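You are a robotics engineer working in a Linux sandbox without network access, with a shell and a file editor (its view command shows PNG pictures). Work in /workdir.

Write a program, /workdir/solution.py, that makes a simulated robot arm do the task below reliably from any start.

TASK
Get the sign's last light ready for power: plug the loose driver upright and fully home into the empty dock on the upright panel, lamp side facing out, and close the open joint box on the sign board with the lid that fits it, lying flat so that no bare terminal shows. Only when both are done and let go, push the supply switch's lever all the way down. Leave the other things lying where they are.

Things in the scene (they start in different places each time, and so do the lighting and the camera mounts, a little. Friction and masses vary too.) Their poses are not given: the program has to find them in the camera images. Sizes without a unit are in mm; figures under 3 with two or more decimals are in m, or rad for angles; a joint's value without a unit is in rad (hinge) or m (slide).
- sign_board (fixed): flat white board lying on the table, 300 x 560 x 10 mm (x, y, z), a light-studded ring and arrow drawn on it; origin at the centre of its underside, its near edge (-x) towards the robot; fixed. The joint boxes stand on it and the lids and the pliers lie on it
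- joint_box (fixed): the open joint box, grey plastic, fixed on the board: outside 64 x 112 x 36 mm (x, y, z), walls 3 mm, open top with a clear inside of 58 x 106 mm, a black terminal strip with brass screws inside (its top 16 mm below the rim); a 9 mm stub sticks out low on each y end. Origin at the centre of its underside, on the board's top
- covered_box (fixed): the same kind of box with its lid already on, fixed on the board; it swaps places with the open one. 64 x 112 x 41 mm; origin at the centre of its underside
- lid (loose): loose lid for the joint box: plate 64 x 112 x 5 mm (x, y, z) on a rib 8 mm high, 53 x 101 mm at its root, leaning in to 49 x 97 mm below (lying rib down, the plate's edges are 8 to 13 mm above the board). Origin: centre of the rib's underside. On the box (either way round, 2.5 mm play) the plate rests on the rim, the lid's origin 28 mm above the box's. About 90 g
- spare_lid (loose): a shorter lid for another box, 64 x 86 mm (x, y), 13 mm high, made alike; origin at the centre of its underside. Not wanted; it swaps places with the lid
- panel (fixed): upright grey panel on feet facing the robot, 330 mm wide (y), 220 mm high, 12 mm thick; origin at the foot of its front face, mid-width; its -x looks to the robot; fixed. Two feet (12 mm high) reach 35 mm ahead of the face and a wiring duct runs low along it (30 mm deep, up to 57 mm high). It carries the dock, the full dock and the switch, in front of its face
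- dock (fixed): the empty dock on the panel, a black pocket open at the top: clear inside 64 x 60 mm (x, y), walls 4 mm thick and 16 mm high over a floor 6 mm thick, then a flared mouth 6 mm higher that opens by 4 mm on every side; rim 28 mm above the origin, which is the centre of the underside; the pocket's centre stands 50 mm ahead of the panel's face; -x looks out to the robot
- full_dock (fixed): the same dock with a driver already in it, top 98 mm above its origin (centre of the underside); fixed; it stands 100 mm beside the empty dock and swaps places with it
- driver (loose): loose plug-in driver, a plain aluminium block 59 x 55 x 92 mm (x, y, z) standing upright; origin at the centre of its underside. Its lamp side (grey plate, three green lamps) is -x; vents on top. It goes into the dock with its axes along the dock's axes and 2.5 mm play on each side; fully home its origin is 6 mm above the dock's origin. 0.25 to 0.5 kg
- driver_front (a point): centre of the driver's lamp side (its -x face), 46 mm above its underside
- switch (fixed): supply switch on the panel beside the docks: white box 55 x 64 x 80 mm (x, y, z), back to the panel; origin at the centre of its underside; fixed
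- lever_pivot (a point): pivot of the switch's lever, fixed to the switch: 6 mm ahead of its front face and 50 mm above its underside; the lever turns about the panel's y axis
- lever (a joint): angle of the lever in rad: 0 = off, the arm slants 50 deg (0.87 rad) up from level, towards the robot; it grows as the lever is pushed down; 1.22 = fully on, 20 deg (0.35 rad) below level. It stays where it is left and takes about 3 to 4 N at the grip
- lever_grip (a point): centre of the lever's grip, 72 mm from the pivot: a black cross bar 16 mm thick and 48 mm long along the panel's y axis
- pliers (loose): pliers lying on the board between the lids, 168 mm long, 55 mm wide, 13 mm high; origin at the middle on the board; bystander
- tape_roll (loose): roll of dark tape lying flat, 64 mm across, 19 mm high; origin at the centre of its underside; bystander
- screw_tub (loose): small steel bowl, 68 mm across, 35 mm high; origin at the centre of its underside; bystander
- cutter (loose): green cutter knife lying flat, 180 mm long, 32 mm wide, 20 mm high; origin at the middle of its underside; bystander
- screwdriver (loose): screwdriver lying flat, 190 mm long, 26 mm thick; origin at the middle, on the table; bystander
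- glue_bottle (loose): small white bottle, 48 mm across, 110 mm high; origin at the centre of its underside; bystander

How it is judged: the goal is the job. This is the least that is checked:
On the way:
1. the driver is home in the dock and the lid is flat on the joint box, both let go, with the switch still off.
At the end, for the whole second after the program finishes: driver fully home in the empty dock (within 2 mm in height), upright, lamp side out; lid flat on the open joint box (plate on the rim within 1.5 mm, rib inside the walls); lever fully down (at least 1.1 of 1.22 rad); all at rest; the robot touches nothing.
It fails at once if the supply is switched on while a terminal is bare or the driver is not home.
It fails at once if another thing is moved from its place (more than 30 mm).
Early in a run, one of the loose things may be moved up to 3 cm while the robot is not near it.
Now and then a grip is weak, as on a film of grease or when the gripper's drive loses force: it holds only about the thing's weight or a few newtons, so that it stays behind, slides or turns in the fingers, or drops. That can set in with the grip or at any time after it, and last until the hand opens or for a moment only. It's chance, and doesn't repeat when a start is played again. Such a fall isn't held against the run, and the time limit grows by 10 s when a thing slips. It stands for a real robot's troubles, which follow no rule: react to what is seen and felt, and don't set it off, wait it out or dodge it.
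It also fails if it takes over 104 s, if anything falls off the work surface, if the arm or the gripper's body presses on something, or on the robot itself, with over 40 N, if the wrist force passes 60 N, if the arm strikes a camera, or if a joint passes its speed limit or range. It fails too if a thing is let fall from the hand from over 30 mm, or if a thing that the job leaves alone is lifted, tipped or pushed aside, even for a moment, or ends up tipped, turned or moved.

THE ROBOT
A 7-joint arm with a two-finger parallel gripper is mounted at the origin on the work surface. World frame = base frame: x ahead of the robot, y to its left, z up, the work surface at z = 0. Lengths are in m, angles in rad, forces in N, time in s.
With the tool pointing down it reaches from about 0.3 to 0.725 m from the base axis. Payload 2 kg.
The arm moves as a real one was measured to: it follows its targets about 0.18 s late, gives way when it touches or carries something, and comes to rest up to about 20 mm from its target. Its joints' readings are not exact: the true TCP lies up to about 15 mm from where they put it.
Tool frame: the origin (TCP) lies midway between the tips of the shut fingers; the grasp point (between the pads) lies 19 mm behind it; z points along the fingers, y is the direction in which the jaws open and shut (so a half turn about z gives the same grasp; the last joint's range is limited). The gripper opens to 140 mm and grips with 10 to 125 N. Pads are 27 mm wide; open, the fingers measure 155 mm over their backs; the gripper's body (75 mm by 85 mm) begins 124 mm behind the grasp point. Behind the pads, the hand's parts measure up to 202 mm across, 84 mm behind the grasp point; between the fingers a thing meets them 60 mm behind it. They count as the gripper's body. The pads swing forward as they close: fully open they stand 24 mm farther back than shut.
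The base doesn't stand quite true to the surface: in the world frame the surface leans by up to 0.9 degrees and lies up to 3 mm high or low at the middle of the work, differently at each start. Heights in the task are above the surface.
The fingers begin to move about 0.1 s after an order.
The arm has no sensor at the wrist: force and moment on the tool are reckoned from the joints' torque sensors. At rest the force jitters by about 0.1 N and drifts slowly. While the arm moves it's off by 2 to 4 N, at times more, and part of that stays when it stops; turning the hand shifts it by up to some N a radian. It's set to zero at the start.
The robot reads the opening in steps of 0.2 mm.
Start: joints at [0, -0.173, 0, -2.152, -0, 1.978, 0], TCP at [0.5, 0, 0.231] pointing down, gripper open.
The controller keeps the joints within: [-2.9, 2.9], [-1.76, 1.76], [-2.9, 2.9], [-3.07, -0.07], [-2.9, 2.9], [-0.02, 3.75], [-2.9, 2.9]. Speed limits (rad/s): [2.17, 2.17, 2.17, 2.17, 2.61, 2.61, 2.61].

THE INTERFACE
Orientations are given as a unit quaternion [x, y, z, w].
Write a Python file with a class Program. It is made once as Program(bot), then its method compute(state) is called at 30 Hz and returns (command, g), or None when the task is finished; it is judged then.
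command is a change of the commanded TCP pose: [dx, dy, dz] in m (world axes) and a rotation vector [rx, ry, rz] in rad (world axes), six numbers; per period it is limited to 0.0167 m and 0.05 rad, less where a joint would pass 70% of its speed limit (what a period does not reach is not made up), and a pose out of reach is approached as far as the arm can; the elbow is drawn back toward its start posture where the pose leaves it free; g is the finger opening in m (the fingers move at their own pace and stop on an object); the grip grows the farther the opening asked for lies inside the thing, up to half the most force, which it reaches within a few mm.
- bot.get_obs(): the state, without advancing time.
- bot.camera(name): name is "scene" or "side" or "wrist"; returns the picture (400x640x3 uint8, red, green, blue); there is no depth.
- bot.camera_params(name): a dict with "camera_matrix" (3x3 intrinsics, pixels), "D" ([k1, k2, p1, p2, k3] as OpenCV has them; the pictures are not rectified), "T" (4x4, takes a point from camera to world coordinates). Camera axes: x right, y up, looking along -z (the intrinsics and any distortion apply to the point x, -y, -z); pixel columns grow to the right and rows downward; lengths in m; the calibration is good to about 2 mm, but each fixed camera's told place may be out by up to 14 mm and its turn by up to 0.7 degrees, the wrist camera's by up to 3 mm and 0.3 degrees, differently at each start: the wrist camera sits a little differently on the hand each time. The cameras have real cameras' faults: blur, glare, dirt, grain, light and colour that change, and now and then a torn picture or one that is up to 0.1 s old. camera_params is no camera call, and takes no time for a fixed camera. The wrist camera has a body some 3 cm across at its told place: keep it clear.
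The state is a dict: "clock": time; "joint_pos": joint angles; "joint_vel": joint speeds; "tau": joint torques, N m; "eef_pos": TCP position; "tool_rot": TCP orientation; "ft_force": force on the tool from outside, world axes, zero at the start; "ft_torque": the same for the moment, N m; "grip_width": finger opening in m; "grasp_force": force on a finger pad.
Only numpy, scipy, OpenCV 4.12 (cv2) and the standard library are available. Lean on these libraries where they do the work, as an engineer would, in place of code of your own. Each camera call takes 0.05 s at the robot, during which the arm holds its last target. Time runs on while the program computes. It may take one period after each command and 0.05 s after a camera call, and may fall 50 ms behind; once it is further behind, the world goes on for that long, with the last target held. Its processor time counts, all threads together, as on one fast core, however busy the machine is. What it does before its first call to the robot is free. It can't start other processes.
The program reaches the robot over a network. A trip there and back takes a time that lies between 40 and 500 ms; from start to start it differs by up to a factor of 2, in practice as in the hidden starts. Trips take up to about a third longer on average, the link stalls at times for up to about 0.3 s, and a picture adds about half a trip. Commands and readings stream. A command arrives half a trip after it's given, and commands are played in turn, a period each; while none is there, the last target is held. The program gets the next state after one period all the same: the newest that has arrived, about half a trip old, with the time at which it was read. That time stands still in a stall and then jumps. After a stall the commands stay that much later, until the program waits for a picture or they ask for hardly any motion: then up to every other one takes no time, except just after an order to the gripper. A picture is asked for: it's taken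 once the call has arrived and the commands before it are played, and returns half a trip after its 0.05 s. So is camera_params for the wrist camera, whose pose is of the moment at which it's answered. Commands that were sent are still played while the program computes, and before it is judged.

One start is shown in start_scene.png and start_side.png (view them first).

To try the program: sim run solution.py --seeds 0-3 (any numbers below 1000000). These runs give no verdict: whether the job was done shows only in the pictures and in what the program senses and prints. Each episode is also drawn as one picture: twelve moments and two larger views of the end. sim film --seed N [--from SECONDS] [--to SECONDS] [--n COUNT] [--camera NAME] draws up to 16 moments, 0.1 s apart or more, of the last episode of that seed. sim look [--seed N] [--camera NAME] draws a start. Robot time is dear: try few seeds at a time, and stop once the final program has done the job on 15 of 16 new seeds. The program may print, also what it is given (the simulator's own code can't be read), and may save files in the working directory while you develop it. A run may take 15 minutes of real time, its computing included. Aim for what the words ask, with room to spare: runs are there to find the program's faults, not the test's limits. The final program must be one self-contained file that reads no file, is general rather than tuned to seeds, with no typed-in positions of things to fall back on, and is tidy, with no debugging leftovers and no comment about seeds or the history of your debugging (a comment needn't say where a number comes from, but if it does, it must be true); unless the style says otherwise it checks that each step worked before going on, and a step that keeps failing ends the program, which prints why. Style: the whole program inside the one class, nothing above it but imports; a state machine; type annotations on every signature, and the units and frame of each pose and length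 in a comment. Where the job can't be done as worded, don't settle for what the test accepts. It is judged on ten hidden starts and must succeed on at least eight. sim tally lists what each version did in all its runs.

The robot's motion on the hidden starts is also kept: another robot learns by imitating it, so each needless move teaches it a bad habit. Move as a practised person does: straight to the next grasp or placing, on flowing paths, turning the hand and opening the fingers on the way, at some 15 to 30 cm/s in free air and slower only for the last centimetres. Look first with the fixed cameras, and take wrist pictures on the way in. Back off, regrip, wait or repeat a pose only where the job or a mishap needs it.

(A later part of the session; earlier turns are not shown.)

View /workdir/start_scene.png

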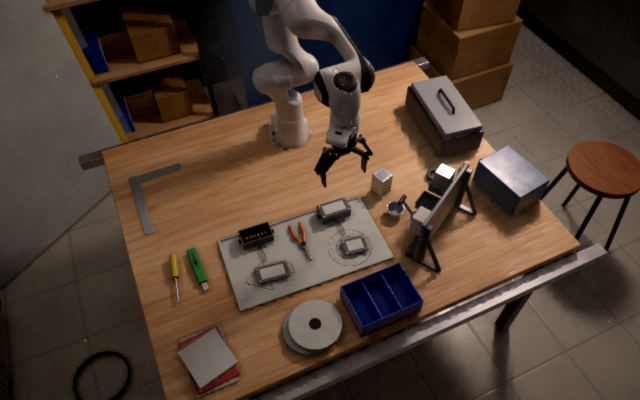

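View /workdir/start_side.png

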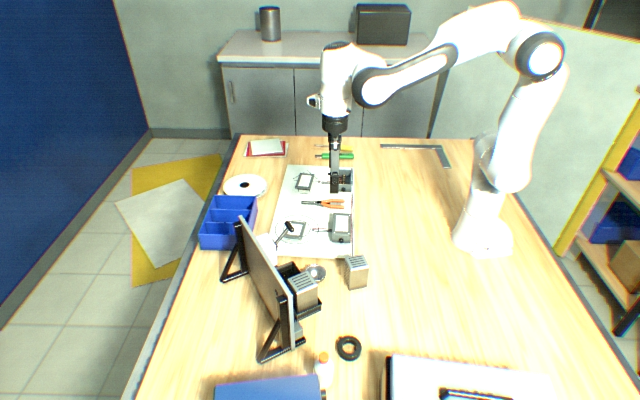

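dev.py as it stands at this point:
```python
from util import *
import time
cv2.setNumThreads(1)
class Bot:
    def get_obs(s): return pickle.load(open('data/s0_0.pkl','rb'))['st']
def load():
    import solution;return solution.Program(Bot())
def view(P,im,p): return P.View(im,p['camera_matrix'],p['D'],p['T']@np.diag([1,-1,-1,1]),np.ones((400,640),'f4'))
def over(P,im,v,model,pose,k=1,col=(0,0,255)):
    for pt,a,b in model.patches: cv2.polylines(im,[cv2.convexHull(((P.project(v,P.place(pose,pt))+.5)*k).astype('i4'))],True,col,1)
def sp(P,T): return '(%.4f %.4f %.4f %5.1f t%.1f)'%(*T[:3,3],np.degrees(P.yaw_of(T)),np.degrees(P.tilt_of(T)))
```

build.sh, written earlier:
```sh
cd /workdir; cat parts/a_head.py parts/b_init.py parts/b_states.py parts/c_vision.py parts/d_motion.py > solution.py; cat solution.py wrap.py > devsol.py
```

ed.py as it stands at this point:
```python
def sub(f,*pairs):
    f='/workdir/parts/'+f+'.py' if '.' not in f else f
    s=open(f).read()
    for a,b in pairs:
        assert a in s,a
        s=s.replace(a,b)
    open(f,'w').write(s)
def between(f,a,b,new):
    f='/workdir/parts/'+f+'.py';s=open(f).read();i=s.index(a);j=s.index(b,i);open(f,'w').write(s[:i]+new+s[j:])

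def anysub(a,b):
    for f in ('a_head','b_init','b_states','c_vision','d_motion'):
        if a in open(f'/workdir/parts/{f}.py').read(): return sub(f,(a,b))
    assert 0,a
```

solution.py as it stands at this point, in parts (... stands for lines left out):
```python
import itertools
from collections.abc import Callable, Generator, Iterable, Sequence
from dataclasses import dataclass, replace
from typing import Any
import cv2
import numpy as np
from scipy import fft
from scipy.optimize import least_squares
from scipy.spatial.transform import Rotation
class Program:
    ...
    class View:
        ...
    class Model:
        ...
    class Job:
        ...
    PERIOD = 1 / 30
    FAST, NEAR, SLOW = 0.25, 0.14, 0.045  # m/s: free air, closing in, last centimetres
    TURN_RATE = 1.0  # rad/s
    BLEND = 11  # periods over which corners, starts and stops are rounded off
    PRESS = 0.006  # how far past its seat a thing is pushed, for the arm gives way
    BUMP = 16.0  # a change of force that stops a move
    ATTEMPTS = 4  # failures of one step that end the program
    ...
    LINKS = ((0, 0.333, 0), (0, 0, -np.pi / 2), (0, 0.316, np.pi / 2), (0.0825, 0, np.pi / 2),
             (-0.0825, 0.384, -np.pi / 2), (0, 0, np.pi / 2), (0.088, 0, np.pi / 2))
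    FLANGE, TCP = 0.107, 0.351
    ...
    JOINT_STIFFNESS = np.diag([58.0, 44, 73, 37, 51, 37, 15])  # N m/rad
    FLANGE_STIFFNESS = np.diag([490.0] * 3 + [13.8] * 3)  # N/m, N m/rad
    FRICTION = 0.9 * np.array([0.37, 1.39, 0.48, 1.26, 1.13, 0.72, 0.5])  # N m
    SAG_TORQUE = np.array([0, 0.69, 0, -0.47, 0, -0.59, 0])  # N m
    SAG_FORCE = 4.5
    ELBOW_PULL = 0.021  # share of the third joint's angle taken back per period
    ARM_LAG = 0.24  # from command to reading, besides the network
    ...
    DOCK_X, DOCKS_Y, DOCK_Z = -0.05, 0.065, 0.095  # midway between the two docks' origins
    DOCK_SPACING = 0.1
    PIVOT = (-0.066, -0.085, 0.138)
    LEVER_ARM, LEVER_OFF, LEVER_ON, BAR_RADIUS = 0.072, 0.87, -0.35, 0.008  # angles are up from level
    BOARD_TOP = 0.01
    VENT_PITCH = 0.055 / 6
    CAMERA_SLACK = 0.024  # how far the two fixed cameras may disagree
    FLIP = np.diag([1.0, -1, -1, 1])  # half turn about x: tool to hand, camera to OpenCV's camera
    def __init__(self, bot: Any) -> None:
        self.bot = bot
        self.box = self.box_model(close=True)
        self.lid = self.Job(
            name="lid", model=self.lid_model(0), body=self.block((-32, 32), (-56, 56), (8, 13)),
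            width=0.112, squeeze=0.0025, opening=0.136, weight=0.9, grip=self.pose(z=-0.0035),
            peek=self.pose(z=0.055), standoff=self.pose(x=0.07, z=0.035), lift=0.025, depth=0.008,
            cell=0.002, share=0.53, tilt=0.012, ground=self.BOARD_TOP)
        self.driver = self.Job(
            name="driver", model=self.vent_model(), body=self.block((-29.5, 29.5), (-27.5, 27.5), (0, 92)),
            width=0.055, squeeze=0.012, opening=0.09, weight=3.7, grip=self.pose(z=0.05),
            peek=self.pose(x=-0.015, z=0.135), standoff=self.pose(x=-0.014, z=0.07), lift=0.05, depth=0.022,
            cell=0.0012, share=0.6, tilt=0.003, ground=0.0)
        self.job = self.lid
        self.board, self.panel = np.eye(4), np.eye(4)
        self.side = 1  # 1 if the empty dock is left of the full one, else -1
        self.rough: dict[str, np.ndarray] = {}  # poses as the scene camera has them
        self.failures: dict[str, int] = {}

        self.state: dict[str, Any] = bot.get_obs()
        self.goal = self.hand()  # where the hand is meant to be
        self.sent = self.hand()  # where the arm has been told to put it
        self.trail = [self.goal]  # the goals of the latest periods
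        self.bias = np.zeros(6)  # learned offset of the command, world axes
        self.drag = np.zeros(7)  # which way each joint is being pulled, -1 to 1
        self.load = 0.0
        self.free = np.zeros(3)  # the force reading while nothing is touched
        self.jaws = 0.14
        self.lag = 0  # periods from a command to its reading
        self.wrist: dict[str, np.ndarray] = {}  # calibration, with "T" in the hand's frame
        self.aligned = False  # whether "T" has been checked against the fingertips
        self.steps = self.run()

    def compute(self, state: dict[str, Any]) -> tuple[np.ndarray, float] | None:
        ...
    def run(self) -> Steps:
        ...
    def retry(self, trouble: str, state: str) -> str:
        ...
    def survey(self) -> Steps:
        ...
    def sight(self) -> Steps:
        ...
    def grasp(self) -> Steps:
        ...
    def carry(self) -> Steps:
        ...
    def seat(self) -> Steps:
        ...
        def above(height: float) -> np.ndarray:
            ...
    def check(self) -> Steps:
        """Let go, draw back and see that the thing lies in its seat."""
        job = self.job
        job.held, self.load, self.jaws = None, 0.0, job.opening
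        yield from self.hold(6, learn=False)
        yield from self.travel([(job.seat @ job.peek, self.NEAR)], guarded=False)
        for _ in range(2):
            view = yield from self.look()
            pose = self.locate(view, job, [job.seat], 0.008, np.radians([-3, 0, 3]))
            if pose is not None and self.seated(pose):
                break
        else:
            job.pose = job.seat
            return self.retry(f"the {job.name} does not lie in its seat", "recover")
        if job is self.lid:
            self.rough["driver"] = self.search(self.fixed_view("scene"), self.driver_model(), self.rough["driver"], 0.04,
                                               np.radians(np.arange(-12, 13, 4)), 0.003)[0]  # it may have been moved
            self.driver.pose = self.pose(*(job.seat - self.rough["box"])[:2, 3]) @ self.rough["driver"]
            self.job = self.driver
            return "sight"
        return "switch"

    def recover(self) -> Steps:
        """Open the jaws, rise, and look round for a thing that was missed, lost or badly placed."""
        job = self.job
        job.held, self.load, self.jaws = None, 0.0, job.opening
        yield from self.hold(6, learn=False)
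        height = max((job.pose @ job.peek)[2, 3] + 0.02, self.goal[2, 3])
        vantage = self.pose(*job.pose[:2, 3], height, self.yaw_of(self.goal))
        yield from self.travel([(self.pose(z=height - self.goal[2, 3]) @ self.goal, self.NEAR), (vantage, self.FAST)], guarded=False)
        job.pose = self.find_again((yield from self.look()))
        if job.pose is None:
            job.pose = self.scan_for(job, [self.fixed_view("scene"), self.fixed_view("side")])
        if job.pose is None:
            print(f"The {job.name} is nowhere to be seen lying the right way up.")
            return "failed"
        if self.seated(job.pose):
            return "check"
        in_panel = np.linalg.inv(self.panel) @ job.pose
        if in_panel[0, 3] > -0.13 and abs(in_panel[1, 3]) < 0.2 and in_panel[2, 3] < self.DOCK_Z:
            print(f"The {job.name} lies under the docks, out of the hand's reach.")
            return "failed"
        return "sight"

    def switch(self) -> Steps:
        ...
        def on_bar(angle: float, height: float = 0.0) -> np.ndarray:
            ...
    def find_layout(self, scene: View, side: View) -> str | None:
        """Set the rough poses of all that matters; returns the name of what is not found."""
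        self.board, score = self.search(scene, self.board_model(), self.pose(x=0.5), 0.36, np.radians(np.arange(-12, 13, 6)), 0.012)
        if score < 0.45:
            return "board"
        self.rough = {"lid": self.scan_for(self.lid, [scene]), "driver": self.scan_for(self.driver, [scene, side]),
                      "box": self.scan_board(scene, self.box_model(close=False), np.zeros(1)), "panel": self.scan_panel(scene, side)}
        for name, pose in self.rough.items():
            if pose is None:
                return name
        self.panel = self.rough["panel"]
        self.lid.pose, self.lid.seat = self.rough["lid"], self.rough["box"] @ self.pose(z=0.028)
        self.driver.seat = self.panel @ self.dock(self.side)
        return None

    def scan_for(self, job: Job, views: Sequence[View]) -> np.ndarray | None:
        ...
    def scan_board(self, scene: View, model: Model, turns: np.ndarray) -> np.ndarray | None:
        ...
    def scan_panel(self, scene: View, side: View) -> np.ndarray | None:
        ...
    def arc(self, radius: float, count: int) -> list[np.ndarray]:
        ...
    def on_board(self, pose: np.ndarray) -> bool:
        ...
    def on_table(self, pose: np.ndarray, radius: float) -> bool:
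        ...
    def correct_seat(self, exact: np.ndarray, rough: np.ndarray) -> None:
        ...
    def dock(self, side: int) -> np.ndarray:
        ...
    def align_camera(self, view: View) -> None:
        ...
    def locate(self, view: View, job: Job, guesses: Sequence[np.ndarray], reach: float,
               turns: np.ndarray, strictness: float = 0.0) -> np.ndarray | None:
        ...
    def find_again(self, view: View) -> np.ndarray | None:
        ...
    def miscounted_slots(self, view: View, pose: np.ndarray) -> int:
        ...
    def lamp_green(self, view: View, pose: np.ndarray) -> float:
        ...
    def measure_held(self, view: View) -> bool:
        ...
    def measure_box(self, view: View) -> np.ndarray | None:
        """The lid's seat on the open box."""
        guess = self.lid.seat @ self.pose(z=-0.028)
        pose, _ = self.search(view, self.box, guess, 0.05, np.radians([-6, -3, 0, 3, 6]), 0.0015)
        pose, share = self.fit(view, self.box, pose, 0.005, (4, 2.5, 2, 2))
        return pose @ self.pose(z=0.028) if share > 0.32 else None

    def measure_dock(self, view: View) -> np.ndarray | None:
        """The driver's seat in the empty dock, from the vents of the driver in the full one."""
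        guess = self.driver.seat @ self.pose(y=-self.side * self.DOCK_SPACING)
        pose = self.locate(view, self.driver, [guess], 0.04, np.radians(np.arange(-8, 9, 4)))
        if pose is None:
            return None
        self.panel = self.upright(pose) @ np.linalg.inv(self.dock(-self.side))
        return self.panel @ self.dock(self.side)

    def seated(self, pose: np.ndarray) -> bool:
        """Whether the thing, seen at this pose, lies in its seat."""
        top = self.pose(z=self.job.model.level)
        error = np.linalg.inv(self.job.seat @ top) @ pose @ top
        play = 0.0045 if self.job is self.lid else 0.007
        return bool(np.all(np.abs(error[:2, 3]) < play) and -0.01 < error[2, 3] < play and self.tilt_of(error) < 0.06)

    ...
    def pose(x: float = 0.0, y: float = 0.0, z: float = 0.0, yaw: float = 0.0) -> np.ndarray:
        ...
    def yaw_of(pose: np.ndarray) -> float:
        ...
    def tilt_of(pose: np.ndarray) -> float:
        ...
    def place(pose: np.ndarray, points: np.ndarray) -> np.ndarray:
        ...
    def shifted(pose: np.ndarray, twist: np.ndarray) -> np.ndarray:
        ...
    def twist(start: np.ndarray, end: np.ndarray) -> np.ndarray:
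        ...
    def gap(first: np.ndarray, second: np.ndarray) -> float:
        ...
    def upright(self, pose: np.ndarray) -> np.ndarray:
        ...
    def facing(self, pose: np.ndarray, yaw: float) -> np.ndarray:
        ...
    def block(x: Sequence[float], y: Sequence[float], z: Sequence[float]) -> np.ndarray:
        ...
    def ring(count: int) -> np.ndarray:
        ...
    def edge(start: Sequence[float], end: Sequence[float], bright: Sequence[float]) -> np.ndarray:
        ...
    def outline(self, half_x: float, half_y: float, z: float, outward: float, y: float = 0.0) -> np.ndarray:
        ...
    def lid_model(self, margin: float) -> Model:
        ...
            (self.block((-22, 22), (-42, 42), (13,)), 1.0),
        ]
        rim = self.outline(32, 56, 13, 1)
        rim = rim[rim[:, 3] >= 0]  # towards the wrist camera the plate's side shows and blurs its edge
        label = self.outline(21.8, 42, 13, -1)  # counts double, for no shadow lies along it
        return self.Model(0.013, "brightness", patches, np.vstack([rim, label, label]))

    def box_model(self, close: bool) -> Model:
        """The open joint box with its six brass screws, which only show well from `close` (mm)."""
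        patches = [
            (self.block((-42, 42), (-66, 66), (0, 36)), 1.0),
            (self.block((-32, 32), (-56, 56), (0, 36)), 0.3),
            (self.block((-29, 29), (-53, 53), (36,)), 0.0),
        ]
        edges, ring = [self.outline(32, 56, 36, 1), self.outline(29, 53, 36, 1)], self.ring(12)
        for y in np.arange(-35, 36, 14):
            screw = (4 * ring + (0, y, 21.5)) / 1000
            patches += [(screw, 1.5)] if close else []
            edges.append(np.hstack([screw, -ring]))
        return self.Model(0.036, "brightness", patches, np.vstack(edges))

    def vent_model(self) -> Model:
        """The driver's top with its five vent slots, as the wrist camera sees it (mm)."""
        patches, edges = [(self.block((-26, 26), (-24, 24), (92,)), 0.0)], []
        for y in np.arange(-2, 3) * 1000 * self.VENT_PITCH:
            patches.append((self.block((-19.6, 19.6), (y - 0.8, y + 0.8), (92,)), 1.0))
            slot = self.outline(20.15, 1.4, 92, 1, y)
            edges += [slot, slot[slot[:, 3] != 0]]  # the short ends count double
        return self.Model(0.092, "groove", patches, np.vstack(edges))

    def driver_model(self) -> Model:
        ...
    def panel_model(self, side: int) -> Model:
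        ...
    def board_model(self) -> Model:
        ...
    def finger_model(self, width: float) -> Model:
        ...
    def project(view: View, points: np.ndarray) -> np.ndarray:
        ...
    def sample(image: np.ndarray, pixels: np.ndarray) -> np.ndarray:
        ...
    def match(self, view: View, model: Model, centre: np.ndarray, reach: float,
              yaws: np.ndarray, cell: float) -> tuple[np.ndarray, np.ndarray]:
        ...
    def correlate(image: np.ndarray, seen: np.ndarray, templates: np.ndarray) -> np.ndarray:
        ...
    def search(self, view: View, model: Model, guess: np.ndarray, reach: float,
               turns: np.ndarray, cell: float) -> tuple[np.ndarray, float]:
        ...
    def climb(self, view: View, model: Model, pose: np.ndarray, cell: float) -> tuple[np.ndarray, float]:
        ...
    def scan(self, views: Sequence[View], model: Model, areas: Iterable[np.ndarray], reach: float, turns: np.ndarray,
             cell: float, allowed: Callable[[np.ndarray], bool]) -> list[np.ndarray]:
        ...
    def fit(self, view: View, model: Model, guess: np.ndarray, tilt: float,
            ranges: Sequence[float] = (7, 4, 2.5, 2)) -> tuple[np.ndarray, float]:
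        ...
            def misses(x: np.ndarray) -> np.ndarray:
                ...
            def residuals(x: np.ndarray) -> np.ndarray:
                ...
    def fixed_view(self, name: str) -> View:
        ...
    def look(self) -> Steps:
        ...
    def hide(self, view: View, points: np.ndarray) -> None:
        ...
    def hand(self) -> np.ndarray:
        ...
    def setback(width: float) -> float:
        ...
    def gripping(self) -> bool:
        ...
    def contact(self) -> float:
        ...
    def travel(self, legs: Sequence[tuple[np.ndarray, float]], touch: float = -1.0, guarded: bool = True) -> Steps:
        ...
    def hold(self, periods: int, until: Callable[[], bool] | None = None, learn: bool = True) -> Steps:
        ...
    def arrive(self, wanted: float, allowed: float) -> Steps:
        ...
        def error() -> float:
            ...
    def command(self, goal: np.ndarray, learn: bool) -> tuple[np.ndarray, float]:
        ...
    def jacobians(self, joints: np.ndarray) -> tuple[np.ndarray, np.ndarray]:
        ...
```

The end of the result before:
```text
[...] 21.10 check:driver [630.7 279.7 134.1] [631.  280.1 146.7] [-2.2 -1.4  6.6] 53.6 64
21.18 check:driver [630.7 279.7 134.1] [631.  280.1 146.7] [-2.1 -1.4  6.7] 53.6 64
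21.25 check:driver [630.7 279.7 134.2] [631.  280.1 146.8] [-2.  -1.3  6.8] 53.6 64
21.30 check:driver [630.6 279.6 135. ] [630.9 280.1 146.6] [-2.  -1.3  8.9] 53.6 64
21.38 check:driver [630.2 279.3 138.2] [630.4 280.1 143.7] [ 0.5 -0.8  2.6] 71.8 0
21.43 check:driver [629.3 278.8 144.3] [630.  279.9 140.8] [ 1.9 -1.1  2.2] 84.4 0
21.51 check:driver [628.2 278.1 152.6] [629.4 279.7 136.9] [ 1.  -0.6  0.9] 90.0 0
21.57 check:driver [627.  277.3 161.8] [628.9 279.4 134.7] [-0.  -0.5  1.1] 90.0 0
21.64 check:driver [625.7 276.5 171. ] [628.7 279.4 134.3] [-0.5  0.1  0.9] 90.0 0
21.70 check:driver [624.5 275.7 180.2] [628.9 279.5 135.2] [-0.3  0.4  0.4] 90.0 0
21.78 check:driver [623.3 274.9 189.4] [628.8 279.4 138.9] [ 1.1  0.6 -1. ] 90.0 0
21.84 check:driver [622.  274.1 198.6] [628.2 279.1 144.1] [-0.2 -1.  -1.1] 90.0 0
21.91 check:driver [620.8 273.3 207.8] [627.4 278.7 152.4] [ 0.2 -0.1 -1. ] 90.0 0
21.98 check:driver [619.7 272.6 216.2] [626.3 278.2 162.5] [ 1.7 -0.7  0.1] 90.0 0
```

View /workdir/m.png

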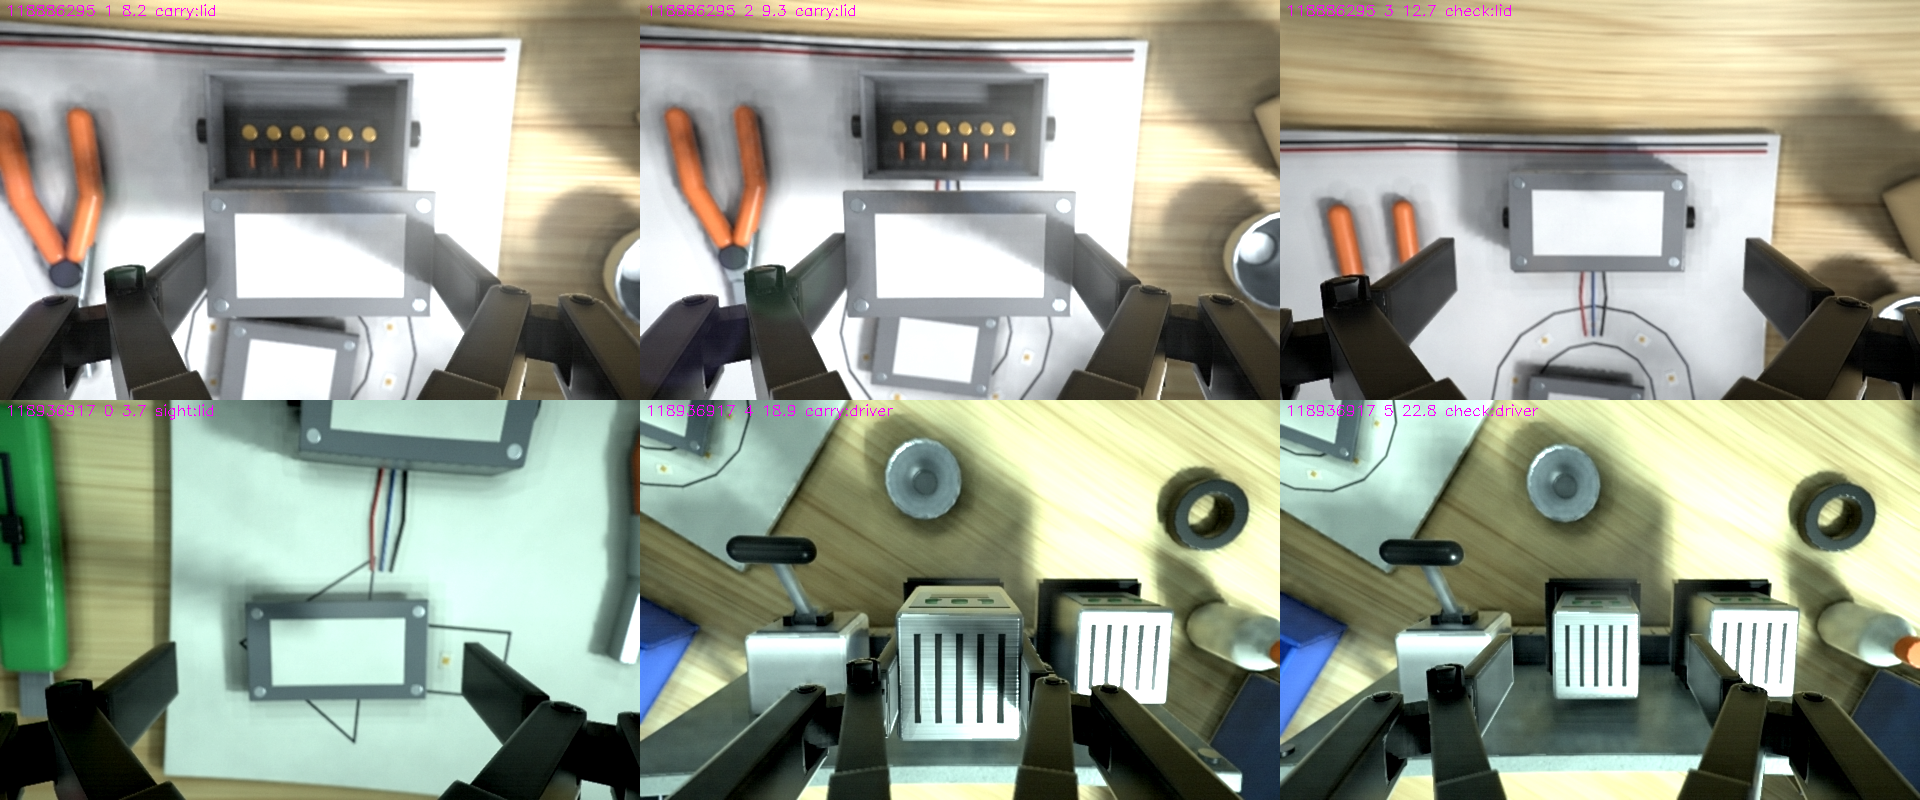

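```bash
cd /workdir && cat > c4.py <<'E'
from dev import *
import glob
P=load();rad=np.radians;rng=np.random.default_rng(1)
def strip(hx,hy):
    pa=[(P.block((-hx,hx),(-hy,hy),(21.5,)),0.0)]+[((4*P.ring(12)+(0,y,21.5))/1000,1.0) for y in np.arange(-35,36,14)]
    return P.Model(.0215,'brightness',pa)
S=strip(7.5,44);W=strip(7.5,44);W.cue='warmth'
for fn in sorted(glob.glob('data/r_*')):
    log,pics=pickle.load(open(fn,'rb'))
    ps=[p for p in pics if p['name']=='carry:lid' and p['cam']=='wrist']
    if not ps: continue
    good=[f for p in ps for f in p['fits'] if len(f[0])==276 and f[2]>.4]
    if not good: continue
    T=P.upright(good[-1][1]);v=P.View(**ps[0]['v']);o=[]
    for M in (P.box,S,W):
        ok=0;sc=[];sh=[]
        for i in range(8):
            g=P.pose(*rng.uniform(-.015,.015,2),rng.uniform(-.007,.007))@T@P.pose(yaw=rad(rng.uniform(-3,3)))
            p,s=P.search(v,M,g,.05,rad([-6,-3,0,3,6]),.0015);r,h=P.fit(v,P.box,p,.005,(4,2.5,2,2));ok+=P.gap(r,T)<.003;sc.append(s);sh.append(h)
        o.append('%d/8 sc %.2f sh %.2f-%.2f |'%(ok,min(sc),min(sh),max(sh)))
    print(fn[-10:],*o)
E
OMP_NUM_THREADS=1 python3 c4.py
```

```text
886113.pkl 8/8 sc 0.69 sh 0.70-0.70 | 8/8 sc 0.73 sh 0.70-0.70 | 8/8 sc 0.84 sh 0.70-0.70 |
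886295.pkl 2/8 sc 0.53 sh 0.18-0.43 | 8/8 sc 0.59 sh 0.57-0.57 | 8/8 sc 0.81 sh 0.57-0.57 |
936917.pkl 8/8 sc 0.59 sh 0.63-0.65 | 8/8 sc 0.67 sh 0.63-0.65 | 8/8 sc 0.83 sh 0.64-0.65 |
979433.pkl 8/8 sc 0.70 sh 0.82-0.82 | 8/8 sc 0.77 sh 0.82-0.83 | 8/8 sc 0.84 sh 0.82-0.82 |
470488.pkl 8/8 sc 0.71 sh 0.72-0.73 | 8/8 sc 0.78 sh 0.72-0.73 | 8/8 sc 0.84 sh 0.72-0.73 |
470499.pkl 8/8 sc 0.68 sh 0.42-0.46 | 8/8 sc 0.79 sh 0.46-0.46 | 8/8 sc 0.81 sh 0.46-0.47 |
470797.pkl 8/8 sc 0.62 sh 0.77-0.77 | 8/8 sc 0.68 sh 0.77-0.77 | 8/8 sc 0.83 sh 0.77-0.77 |
471582.pkl 8/8 sc 0.58 sh 0.51-0.51 | 8/8 sc 0.64 sh 0.51-0.51 | 8/8 sc 0.70 sh 0.51-0.51 |
890095.pkl 8/8 sc 0.63 sh 0.63-0.63 | 8/8 sc 0.74 sh 0.63-0.63 | 8/8 sc 0.85 sh 0.63-0.63 |
890321.pkl 8/8 sc 0.63 sh 0.28-0.72 | 8/8 sc 0.70 sh 0.71-0.72 | 8/8 sc 0.83 sh 0.71-0.73 |
890746.pkl 8/8 sc 0.66 sh 0.75-0.75 | 8/8 sc 0.72 sh 0.75-0.75 | 8/8 sc 0.85 sh 0.75-0.75 |
```

```bash
cd /workdir && cat > e3.py <<'E'
from ed import *
for f in ('a_head','b_init','b_states','c_vision','d_motion'):
    s=open(f'parts/{f}.py').read()
    if 'def box_model' in s: between(f,'    def box_model','    def vent_model','''    def box_model(self) -> Model:
        """The open joint box from afar (mm)."""
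        return self.Model(0.036, "brightness", [
            (self.block((-42, 42), (-66, 66), (0, 36)), 1.0),
            (self.block((-32, 32), (-56, 56), (0, 36)), 0.3),
            (self.block((-29, 29), (-53, 53), (36,)), 0.0),
        ])

    def terminal_model(self) -> Model:
        """The open joint box as the wrist camera sees it: six brass screws, and the rim (mm)."""
        patches = [(self.block((-7.5, 7.5), (-52, 52), (21.5,)), 0.0)]
        edges, ring = [self.outline(32, 56, 36, 1), self.outline(29, 53, 36, 1)], self.ring(12)
        for y in np.arange(-35, 36, 14):
            screw = (4 * ring + (0, y, 21.5)) / 1000
            patches.append((screw, 1.0))
            edges.append(np.hstack([screw, -ring]))
        return self.Model(0.0215, "warmth", patches, np.vstack(edges))

''')
anysub("        self.box = self.box_model(close=True)\n","")
anysub("self.box_model(close=False)","self.box_model()")
anysub('''        guess = self.lid.seat @ self.pose(z=-0.028)
        pose, _ = self.search(view, self.box, guess, 0.05, np.radians([-6, -3, 0, 3, 6]), 0.0015)
        pose, share = self.fit(view, self.box, pose, 0.005, (4, 2.5, 2, 2))
        return pose @ self.pose(z=0.028) if share > 0.32 else None''','''        model, guess = self.terminal_model(), self.lid.seat @ self.pose(z=-0.028)
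        pose, score = self.search(view, model, guess, 0.05, np.radians([-6, -3, 0, 3, 6]), 0.0015)
        pose, share = self.fit(view, model, pose, 0.005, (4, 2.5, 2, 2))
        return pose @ self.pose(z=0.028) if score > 0.5 and share > 0.35 else None''')
anysub('''        self.panel = self.upright(pose) @''','''        pose[2, 3] = (pose[2, 3] + guess[2, 3]) / 2  # seen askance, its height is no surer than the guess
        self.panel = self.upright(pose) @''')
anysub('''        job.held, self.load, self.jaws = None, 0.0, job.opening
        yield from self.hold(6, learn=False)
''','''        job.held, self.load, self.jaws = None, 0.0, job.opening
''')
anysub('''        play = 0.0045 if self.job is self.lid else 0.007
        return bool(np.all(np.abs(error[:2, 3]) < play) and -0.01 < error[2, 3] < play and self.tilt_of(error) < 0.06)''','''        play = 0.0045 if self.job is self.lid else 0.007
        return bool(np.all(np.abs(error[:2, 3]) < play) and -0.01 < error[2, 3] < self.job.depth / 2 and self.tilt_of(error) < 0.06)''')
E
python3 e3.py; sh build.sh; grep -n "hold(6" solution.py; OMP_NUM_THREADS=1 python3 reg2.py | grep -E "seat:|<<<"
cat > fault.py <<'E'

_Log = Program
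class Program(_Log):
    """dev only: injects one fault per job"""
    def __init__(s, bot):
        s.todo=dict(FAULTS); s.n=0
        super().__init__(bot)
    def measure_box(s,v):
        r=super().measure_box(v)
        if r is not None and 'box' in s.todo: r=r@s.pose(*s.todo.pop('box')); print('FAULT box')
        return r
    def measure_dock(s,v):
        r=super().measure_dock(v)
        if r is not None and 'dock' in s.todo: r=r@s.pose(*s.todo.pop('dock')); print('FAULT dock')
        return r
    def compute(s,st):
        r=super().compute(st)
        if r is not None and s.name in s.todo:
            s.n+=1;a,b=s.todo[s.name]
            if s.n>=a:
                r=(r[0],s.job.width+.001)
                if s.n==a: print('FAULT loosen',s.name,st['clock'])
            if s.n>=b: s.todo.pop(s.name); s.n=0
        elif s.n>0 and r is not None:
            s.n=0; s.todo={k:v for k,v in s.todo.items() if not (k.endswith(s.job.name) and ':' in k)}
        return r
E
mk(){ (cat devsol.py; echo "FAULTS=$2"; cat fault.py) > $1; }
mk fa.py "{'box':(0.007,0),'dock':(0,0.009)}"; mk fb.py "{'box':(0,0.007),'carry:driver':(30,45)}"
sim run fa.py --seeds 13; sim run fb.py --seeds 14
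```

```text
314:        yield from self.hold(6)
  seat:lid 5/5 [-71.7 -11.8 -30.1  -2.6  -0.2   0.1] dev [0. 0. 0. 0.] sh 0.70
  seat:driver 5/5 [   9.3   -1.3 -117.5   26.3    0.     0. ] dev [0. 0. 3. 0.] sh 1.00 <<<<
  seat:lid 5/5 [-60.1  -6.3 -29.9   1.   -0.3   0.1] dev [0. 0. 0. 0.] sh 0.57
  seat:driver 5/5 [  14.4   -4.7 -116.7   31.     0.     0. ] dev [0. 0. 3. 0.] sh 1.00 <<<<
  seat:lid 5/5 [-58.5   8.8 -32.7  -3.4  -1.1   0.2] dev [0. 0. 0. 0.] sh 0.64
  seat:driver 5/5 [  12.9   -1.8 -120.1   30.9    0.     0. ] dev [0. 0. 3. 0.] sh 1.00 <<<<
  seat:lid 5/5 [-77.2  -2.3 -34.7  -2.5  -1.4   0.3] dev [0. 0. 0. 0.] sh 0.82
  seat:driver 5/5 [  15.9   -4.9 -113.3   26.6    0.     0. ] dev [0. 0. 3. 0.] sh 1.00 <<<<
  seat:lid 5/5 [-54.2  -1.7 -28.5  -3.   -0.4   0.2] dev [0. 0. 0. 0.] sh 0.76
  sight:driver 4/5 [  74.1  -21.8 -125.     6.5   -0.5   -0. ] dev [0. 0. 0. 0.] sh 0.35 <<<<
  seat:driver 5/5 [  20.3    0.6 -114.7   26.5    0.     0. ] dev [0.  0.  2.5 0. ] sh 1.00 <<<<
  seat:lid 5/5 [-77.2  -1.8 -31.1  -0.1  -1.1   0.2] dev [0. 0. 0. 0.] sh 0.77
  seat:driver 5/5 [  28.5    3.  -114.4   23.9    0.     0. ] dev [0.1 0.  2.5 0. ] sh 0.72 <<<<
  seat:lid 5/5 [-69.1 -14.4 -31.1  -3.1  -0.7   0.1] dev [0. 0. 0. 0.] sh 0.72
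  seat:driver 5/5 [  30.5   -7.8 -115.3   24.     0.     0. ] dev [0.1 0.  2.5 0. ] sh 0.76 <<<<
  held:lid 3/5 [-1.9 -0.9  1.5 -1.8  3.2 -0.3] dev [0. 0. 0. 0.] sh 0.00 <<<<
  seat:lid 5/5 [-51.2 -10.5 -28.5  -3.2  -0.5   0.1] dev [0. 0. 0. 0.] sh 0.51
  seat:lid 5/5 [-69.8 -10.5 -31.3  -3.1  -0.7   0.1] dev [0. 0. 0. 0.] sh 0.72
  seat:driver 5/5 [  12.6   -6.  -119.    23.7    0.     0. ] dev [0.  0.  2.2 0. ] sh 0.83 <<<<
  seat:lid 5/5 [-75.4  -4.1 -25.1   2.1  -0.8   0.1] dev [0.3 1.8 7.7 0. ] sh 0.41 <<<<
  seat:driver 5/5 [  17.1   -4.6 -118.8   24.9    0.     0. ] dev [0.  0.  0.6 0. ] sh 1.00
  seat:lid 5/5 [-76.2  -0.1 -31.   -0.   -1.2   0.2] dev [0.  0.  0.1 0. ] sh 0.77
  seat:driver 5/5 [  13.6   -5.5 -116.2   23.4    0.     0. ] dev [0.  0.  2.2 0. ] sh 0.83 <<<<
  seat:lid 5/5 [-51.8  -9.9 -28.7  -3.2  -0.4   0.2] dev [0. 0. 0. 0.] sh 0.51
  seat:driver 5/5 [   5.1    0.3 -116.8   28.9    0.     0. ] dev [0.  0.1 2.1 0. ] sh 1.00 <<<<
  seat:lid 5/5 [-64.4   0.4 -30.9  -1.2   0.1   0.1] dev [0. 0. 0. 0.] sh 0.63
  seat:driver 5/5 [   7.8    7.6 -120.2   25.     0.     0. ] dev [0.  0.  3.4 0. ] sh 1.00 <<<<
  seat:lid 5/5 [-80.2  14.3 -32.1   0.7  -0.6   0.2] dev [0. 0. 0. 0.] sh 0.71
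  seat:driver 5/5 [  14.4    1.3 -119.1   28.2    0.     0. ] dev [0.  0.  3.3 0. ] sh 1.00 <<<<
  seat:lid 5/5 [-59.3  -9.3 -31.5  -2.   -0.6   0.1] dev [0. 0. 0. 0.] sh 0.75
  seat:driver 5/5 [   9.9   -4.  -119.2   28.3    0.     0. ] dev [0.  0.  1.5 0. ] sh 0.83 <<<<
seed 13: ran (38.31 s, 0.36 s of it while the program computed)
  peaks (forces smoothed over 0.04 s; joint_speed as a share of its limit): {'wrist_N': 15.32, 'joint_speed': 0.51}
  printed:
    LOG data/r_141032831.pkl
    lag 12 lid (611.0 -314.0 10.0 y0.0 t0.0) box (464.0 -318.0 38.0 y-2.0 t0.0) drv (436.6 238.6 0.0 y24.0 t0.0) dock (586.1 353.8 101.0 y31.7 t0.0) 1
      3.4 sight:lid fit n62 (615.4 -315.5 65.5 y-0.4 t1.0) sh 0.88 inhand (-0.6 0.3 0.9 y-0.2 t0.2) 
      3.4 sight:lid fit n224 (611.7 -321.3 12.9 y-1.3 t1.5) sh 0.76 inhand (-4.9 -4.9 -51.7 y-1.1 t2.1) 
       close Fz max 6.3 w 110.4 f 27 err [0.9 0.  2.2]
      7.3 carry:lid fit n224 (534.0 -323.3 73.5 y-2.4 t1.7) sh 0.87 inhand (-0.0 0.0 1.9 y0.0 t0.2) 
      7.3 carry:lid fit n276 (462.7 -323.0 16.6 y-2.1 t0.3) sh 0.60 inhand (-69.6 -2.8 -57.0 y0.4 t1.5) 
    FAULT box
       seat end err mm [-0.   1.5  3.5] F [-4.1  2.1  7.2] grip 28
       entry err [-0.   0.8  8.8] [-0.   0.2 -0.1]
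     10.7 check:lid fit n224 (469.2 -323.1 46.2 y-2.3 t3.8) sh 0.73 inhand (-3.7 -1.6 -57.9 y-0.4 t3.5) 
       seated False (-1.5 -0.1 1.7 y-0.2 t3.9)
     11.2 check:lid fit n224 (469.4 -323.1 46.5 y-2.3 t3.9) sh 0.73 inhand (-3.3 -1.4 -57.6 y-0.5 t3.6) 
       seated False (-1.3 -0.0 1.9 y-0.2 t4.0)
    11.2 s: the lid does not lie in its seat (1 of 4)
     12.3 recover:lid fit n224 (469.1 -323.3 46.2 y-2.2 t3.8) sh 0.80 inhand (-2.9 -1.0 -75.1 y-0.3 t3.5) 
       seated False (-1.5 -0.2 1.6 y-0.2 t3.9)
     13.5 sight:lid fit n224 (470.1 -322.8 46.3 y-2.3 t5.2) sh 0.78 inhand (-0.1 0.2 -55.0 y0.1 t1.4) 
       close Fz max 1.5 w 110.5 f 24 err [-0.8  0.9 -1.6]
     16.9 carry:lid fit n224 (544.2 -322.4 76.0 y-1.1 t1.4) sh 0.87 inhand (2.5 0.0 4.8 y0.2 t1.3) 
     16.9 carry:lid fit n276 (463.2 -324.3 17.1 y-2.1 t0.5) sh 0.68 inhand (-78.6 -3.9 -54.0 y-0.8 t0.5) 
       seat end err mm [-0.6 -1.3 -1.3] F [-0.1 -1.1  6. ] grip 19
       entry err [-2.8 -0.4  9.5] [-0.   0.1 -0.3]
     20.4 check:lid fit n224 (461.2 -326.6 43.5 y-2.5 t0.6) sh 0.70 inhand (-2.4 -1.1 -63.0 y-0.0 t0.9) 
     20.4 check:lid fit n224 (461.2 -326.6 43.5 y-2.5 t0.6) sh 0.70 inhand (-2.4 -1.1 -63.0 y-0.0 t0.9) 
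       seated True (-1.6 -2.5 -1.6 y-0.4 t0.7)
     24.2 sight:driver fit n160 (431.4 213.0 6.5 y23.8 t0.2) sh 1.00 inhand (20.6 9.6 -127.1 y-0.9 t0.4) lamp 0.15
       close Fz max 3.6 w 54.3 f 28 err [-0.7  0.2 -1.1]
     28.6 carry:driver fit n160 (573.5 353.4 178.8 y31.1 t0.5) sh 0.99 inhand (0.4 -0.3 -48.3 y0.1 t0.3) lamp 0.24
     28.6 carry:driver fit n160 (640.4 268.0 104.6 y31.2 t0.1) sh 1.00 inhand (13.4 -108.2 -122.2 y0.2 t0.2) lamp 0.21
    FAULT dock
       seat end err mm [ 0.3 -3.8 -0.9] F [ 1.3 -1.7  5.2] grip 63
       entry err [-0.5 -0.  23.8] [0.  0.1 0.1]
     32.3 check:driver fit n160 (582.3 364.0 105.2 y31.5 t0.1) sh 0.80 inhand (16.1 3.6 -139.9 y0.5 t0.1) lamp 0.14
     32.3 check:driver fit n160 (587.5 356.4 104.2 y31.5 t0.3) sh 1.00 inhand (16.7 -5.6 -140.8 y0.4 t0.1) lamp 0.14
       seated True (0.2 -6.0 -1.8 y0.3 t0.3)
       switch end err mm [-74.   -0.9 -17.4] F [-6.  -0.7 13.8] grip 0
    Done: the box is closed, the driver is home and the supply is on.
seed 13 drawn, picture: /workdir/pics/film_30_13.png
1 run
seed 14: ran (26.58 s, 2.33 s of it while the program computed)
  peaks (forces smoothed over 0.04 s; joint_speed as a share of its limit): {'wrist_N': 12.23, 'joint_speed': 0.48}
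  printed:
    LOG data/r_156651167.pkl
    lag 11 lid (603.0 -2.0 10.0 y-9.0 t0.0) box (445.0 -27.0 38.0 y2.0 t0.0) drv (394.6 291.6 0.0 y12.0 t0.0) dock (601.4 298.8 101.0 y24.8 t0.0) -1
      2.5 sight:lid fit n62 (607.7 -1.3 64.9 y-8.8 t0.3) sh 0.65 inhand (0.8 -0.7 1.3 y-0.2 t0.1) 
      2.5 sight:lid fit n224 (616.7 -19.4 13.1 y-7.6 t0.3) sh 0.69 inhand (12.2 -17.2 -50.5 y1.0 t0.3) 
       close Fz max 2.7 w 110.5 f 23 err [1.8 0.1 2. ]
      6.3 carry:lid fit n224 (518.8 -33.4 76.9 y1.8 t0.4) sh 0.87 inhand (-1.6 -0.2 0.7 y0.1 t0.3) 
      6.3 carry:lid fit n276 (458.4 -42.4 13.4 y1.6 t1.2) sh 0.55 inhand (-62.1 -7.1 -62.9 y-0.2 t1.3) 
    FAULT box
       seat end err mm [0.3 0.9 4.1] F [-2.2 -0.6  8. ] grip 29
       entry err [0.1 0.9 9.6] [0.  0.1 0. ]
      9.5 check:lid fit n224 (457.8 -36.1 42.9 y0.7 t0.2) sh 0.79 inhand (-2.9 -2.1 -56.6 y-0.9 t1.2) 
       seated True (0.4 -1.0 1.5 y-0.8 t1.0)
     12.1 sight:driver fit n160 (429.5 275.2 0.3 y10.7 t0.2) sh 1.00 inhand (16.5 -2.0 -132.7 y-5.5 t0.4) lamp 0.11
       close Fz max 2.6 w 54.1 f 41 err [-0.   0.4 -1.3]
    FAULT loosen carry:driver 14.8333
     16.0 carry:driver fit n160 (603.5 280.9 176.1 y25.7 t0.4) sh 0.39 inhand (-2.6 -0.5 -48.1 y1.2 t0.2) lamp 0.07
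     16.0 carry:driver fit n160 (591.7 270.7 177.6 y24.9 t0.4) sh 0.43 inhand (-17.5 -4.9 -46.4 y0.5 t0.2) lamp 0.01
     16.0 carry:driver fit n160 (607.5 283.2 159.9 y25.5 t0.5) sh 0.31 inhand (1.8 0.0 -64.3 y1.1 t0.1) lamp 0.07
     16.0 carry:driver fit n160 (594.4 279.5 164.0 y24.2 t0.6) sh 0.42 inhand (-11.6 2.0 -60.1 y-0.2 t0.1) lamp 0.03
     16.0 carry:driver fit n160 (599.6 278.8 161.6 y24.0 t10.7) sh 0.22 inhand (-7.2 -0.7 -62.5 y-0.4 t11.3) lamp 0.07
     16.0 carry:driver fit n160 (604.8 261.6 167.4 y22.9 t10.6) sh 0.30 inhand (-9.5 -18.6 -56.8 y-1.6 t11.2) lamp 0.07
     16.0 carry:driver fit n160 (583.3 266.3 169.8 y22.5 t10.6) sh 0.35 inhand (-27.0 -5.4 -54.1 y-1.9 t11.2) lamp 0.03
     16.0 carry:driver fit n160 (616.7 286.9 168.3 y23.5 t12.0) sh 0.26 inhand (11.8 -0.4 -56.1 y-1.0 t11.5) lamp 0.07
     16.0 carry:driver fit n160 (613.7 296.4 164.2 y19.9 t12.0) sh 0.41 inhand (13.0 9.5 -60.1 y-4.5 t11.5) lamp 0.05
     16.0 carry:driver fit n160 (599.4 274.0 181.5 y25.3 t11.9) sh 0.40 inhand (-9.2 -5.1 -42.6 y0.8 t11.4) lamp 0.02
     16.0 carry:driver fit n160 (592.0 291.5 180.5 y24.6 t11.9) sh 0.37 inhand (-8.6 14.0 -43.6 y0.2 t11.3) lamp 0.02
     16.0 carry:driver fit n160 (605.7 282.8 151.0 y20.0 t0.6) sh 0.31 inhand (-0.0 0.5 -73.2 y-4.4 t0.1) lamp 0.08
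     16.0 carry:driver fit n160 (618.5 279.5 148.5 y23.4 t0.6) sh 0.33 inhand (10.2 -7.9 -75.8 y-1.1 t0.1) lamp 0.05
     16.0 carry:driver fit n160 (624.1 261.8 148.8 y15.8 t0.8) sh 0.28 inhand (8.0 -26.3 -75.5 y-8.6 t0.2) lamp 0.08
     16.0 carry:driver fit n160 (585.7 273.7 187.8 y24.5 t22.2) sh 0.17 inhand (-21.7 0.4 -36.1 y0.1 t22.8) lamp 0.05
     16.0 carry:driver fit n160 (593.3 257.1 187.8 y24.5 t22.2) sh 0.00 inhand (-21.7 -18.0 -36.3 y0.1 t22.8) lamp 0.07
     16.0 carry:driver fit n160 (575.7 270.3 177.2 y23.3 t22.0) sh 0.27 inhand (-32.3 1.4 -46.7 y-1.1 t22.5) lamp 0.06
     16.0 carry:driver fit n160 (566.0 284.5 187.4 y22.7 t21.9) sh 0.31 inhand (-35.2 18.3 -36.4 y-1.8 t22.5) lamp 0.03
     16.0 carry:driver fit n160 (625.3 290.8 174.0 y22.8 t23.5) sh 0.26 inhand (21.4 -0.5 -50.4 y-1.6 t23.0) lamp 0.09
     16.0 carry:driver fit n160 (631.7 273.7 177.6 y23.8 t23.6) sh 0.28 inhand (20.1 -18.7 -46.8 y-0.7 t23.1) lamp 0.07
     16.0 carry:driver fit n160 (614.8 281.4 187.0 y25.3 t23.4) sh 0.44 inhand (8.0 -4.7 -37.2 y0.8 t22.9) lamp 0.02
    16.0 s: the driver cannot be made out in the hand (1 of 4)
    16.0 s: the driver has slipped out of the hand (1 of 4)
     17.8 recover:driver fit n160 (591.5 264.0 117.1 y25.4 t0.0) sh 0.45 inhand (-18.8 -11.1 -103.5 y0.9 t0.1) lamp 0.01
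     17.8 recover:driver fit n160 (587.5 272.8 117.2 y25.1 t0.1) sh 0.53 inhand (-18.9 -1.4 -103.4 y0.6 t0.2) lamp 0.01
     17.8 recover:driver fit n160 (587.0 327.0 127.4 y25.1 t0.1) sh 0.27 inhand (3.1 48.2 -93.2 y0.7 t0.2) lamp 0.03
     17.8 recover:driver fit n160 (575.7 326.8 112.3 y24.8 t8.0) sh 0.00 inhand (-7.3 52.7 -108.3 y0.4 t8.0) lamp 0.06
     17.8 recover:driver fit n160 (599.3 278.2 119.4 y25.1 t8.0) sh 0.57 inhand (-5.9 -1.4 -101.3 y0.6 t8.0) lamp 0.01
     17.8 recover:driver fit n160 (584.7 279.5 116.2 y25.6 t4.5) sh 0.51 inhand (-18.6 5.9 -104.4 y1.2 t4.6) lamp 0.01
     17.8 recover:driver fit n160 (591.3 325.6 112.3 y24.8 t4.6) sh 0.00 inhand (6.4 45.2 -108.3 y0.4 t4.5) lamp 0.03
     17.8 recover:driver fit n160 (584.9 345.8 102.9 y25.3 t4.5) sh 0.60 inhand (9.0 66.2 -117.6 y0.8 t4.4) lamp 0.08
     17.8 recover:driver fit n160 (496.2 171.2 -3.7 y92.0 t0.0) sh 0.13 inhand (-144.1 -55.8 -224.4 y67.6 t0.1) lamp 0.05
       seated False (-85.0 -89.2 -101.3 y19.2 t0.0)
     20.5 sight:driver fit n160 (640.4 152.6 0.0 y19.0 t0.0) sh 0.00 inhand (15.0 -68.5 -141.1 y-25.4 t2.6) lamp 0.03
    20.5 s: the driver is not where it was seen (1 of 4)
     21.8 recover:driver fit n160 (512.7 213.6 1.7 y90.2 t0.0) sh 0.11 inhand (-22.9 68.4 -151.4 y45.9 t0.8) lamp 0.04
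       seated False (-81.8 -89.5 -101.3 y27.2 t0.0)
     23.5 sight:driver fit n160 (513.8 229.2 0.0 y82.0 t0.0) sh 0.00 inhand (20.3 85.4 -135.3 y30.6 t0.3) lamp 0.02
    23.5 s: the driver is not where it was seen (2 of 4)
     24.6 recover:driver fit n160 (514.7 209.6 7.5 y90.2 t0.0) sh 0.12 inhand (-6.7 72.9 -148.8 y38.1 t0.1) lamp 0.04
       seated False (-17.1 33.7 -101.3 y3.2 t0.0)
    The driver lies under the docks, out of the hand's reach.
    Gave up.
seed 14 drawn, picture: /workdir/pics/film_31_14.png
1 run
```

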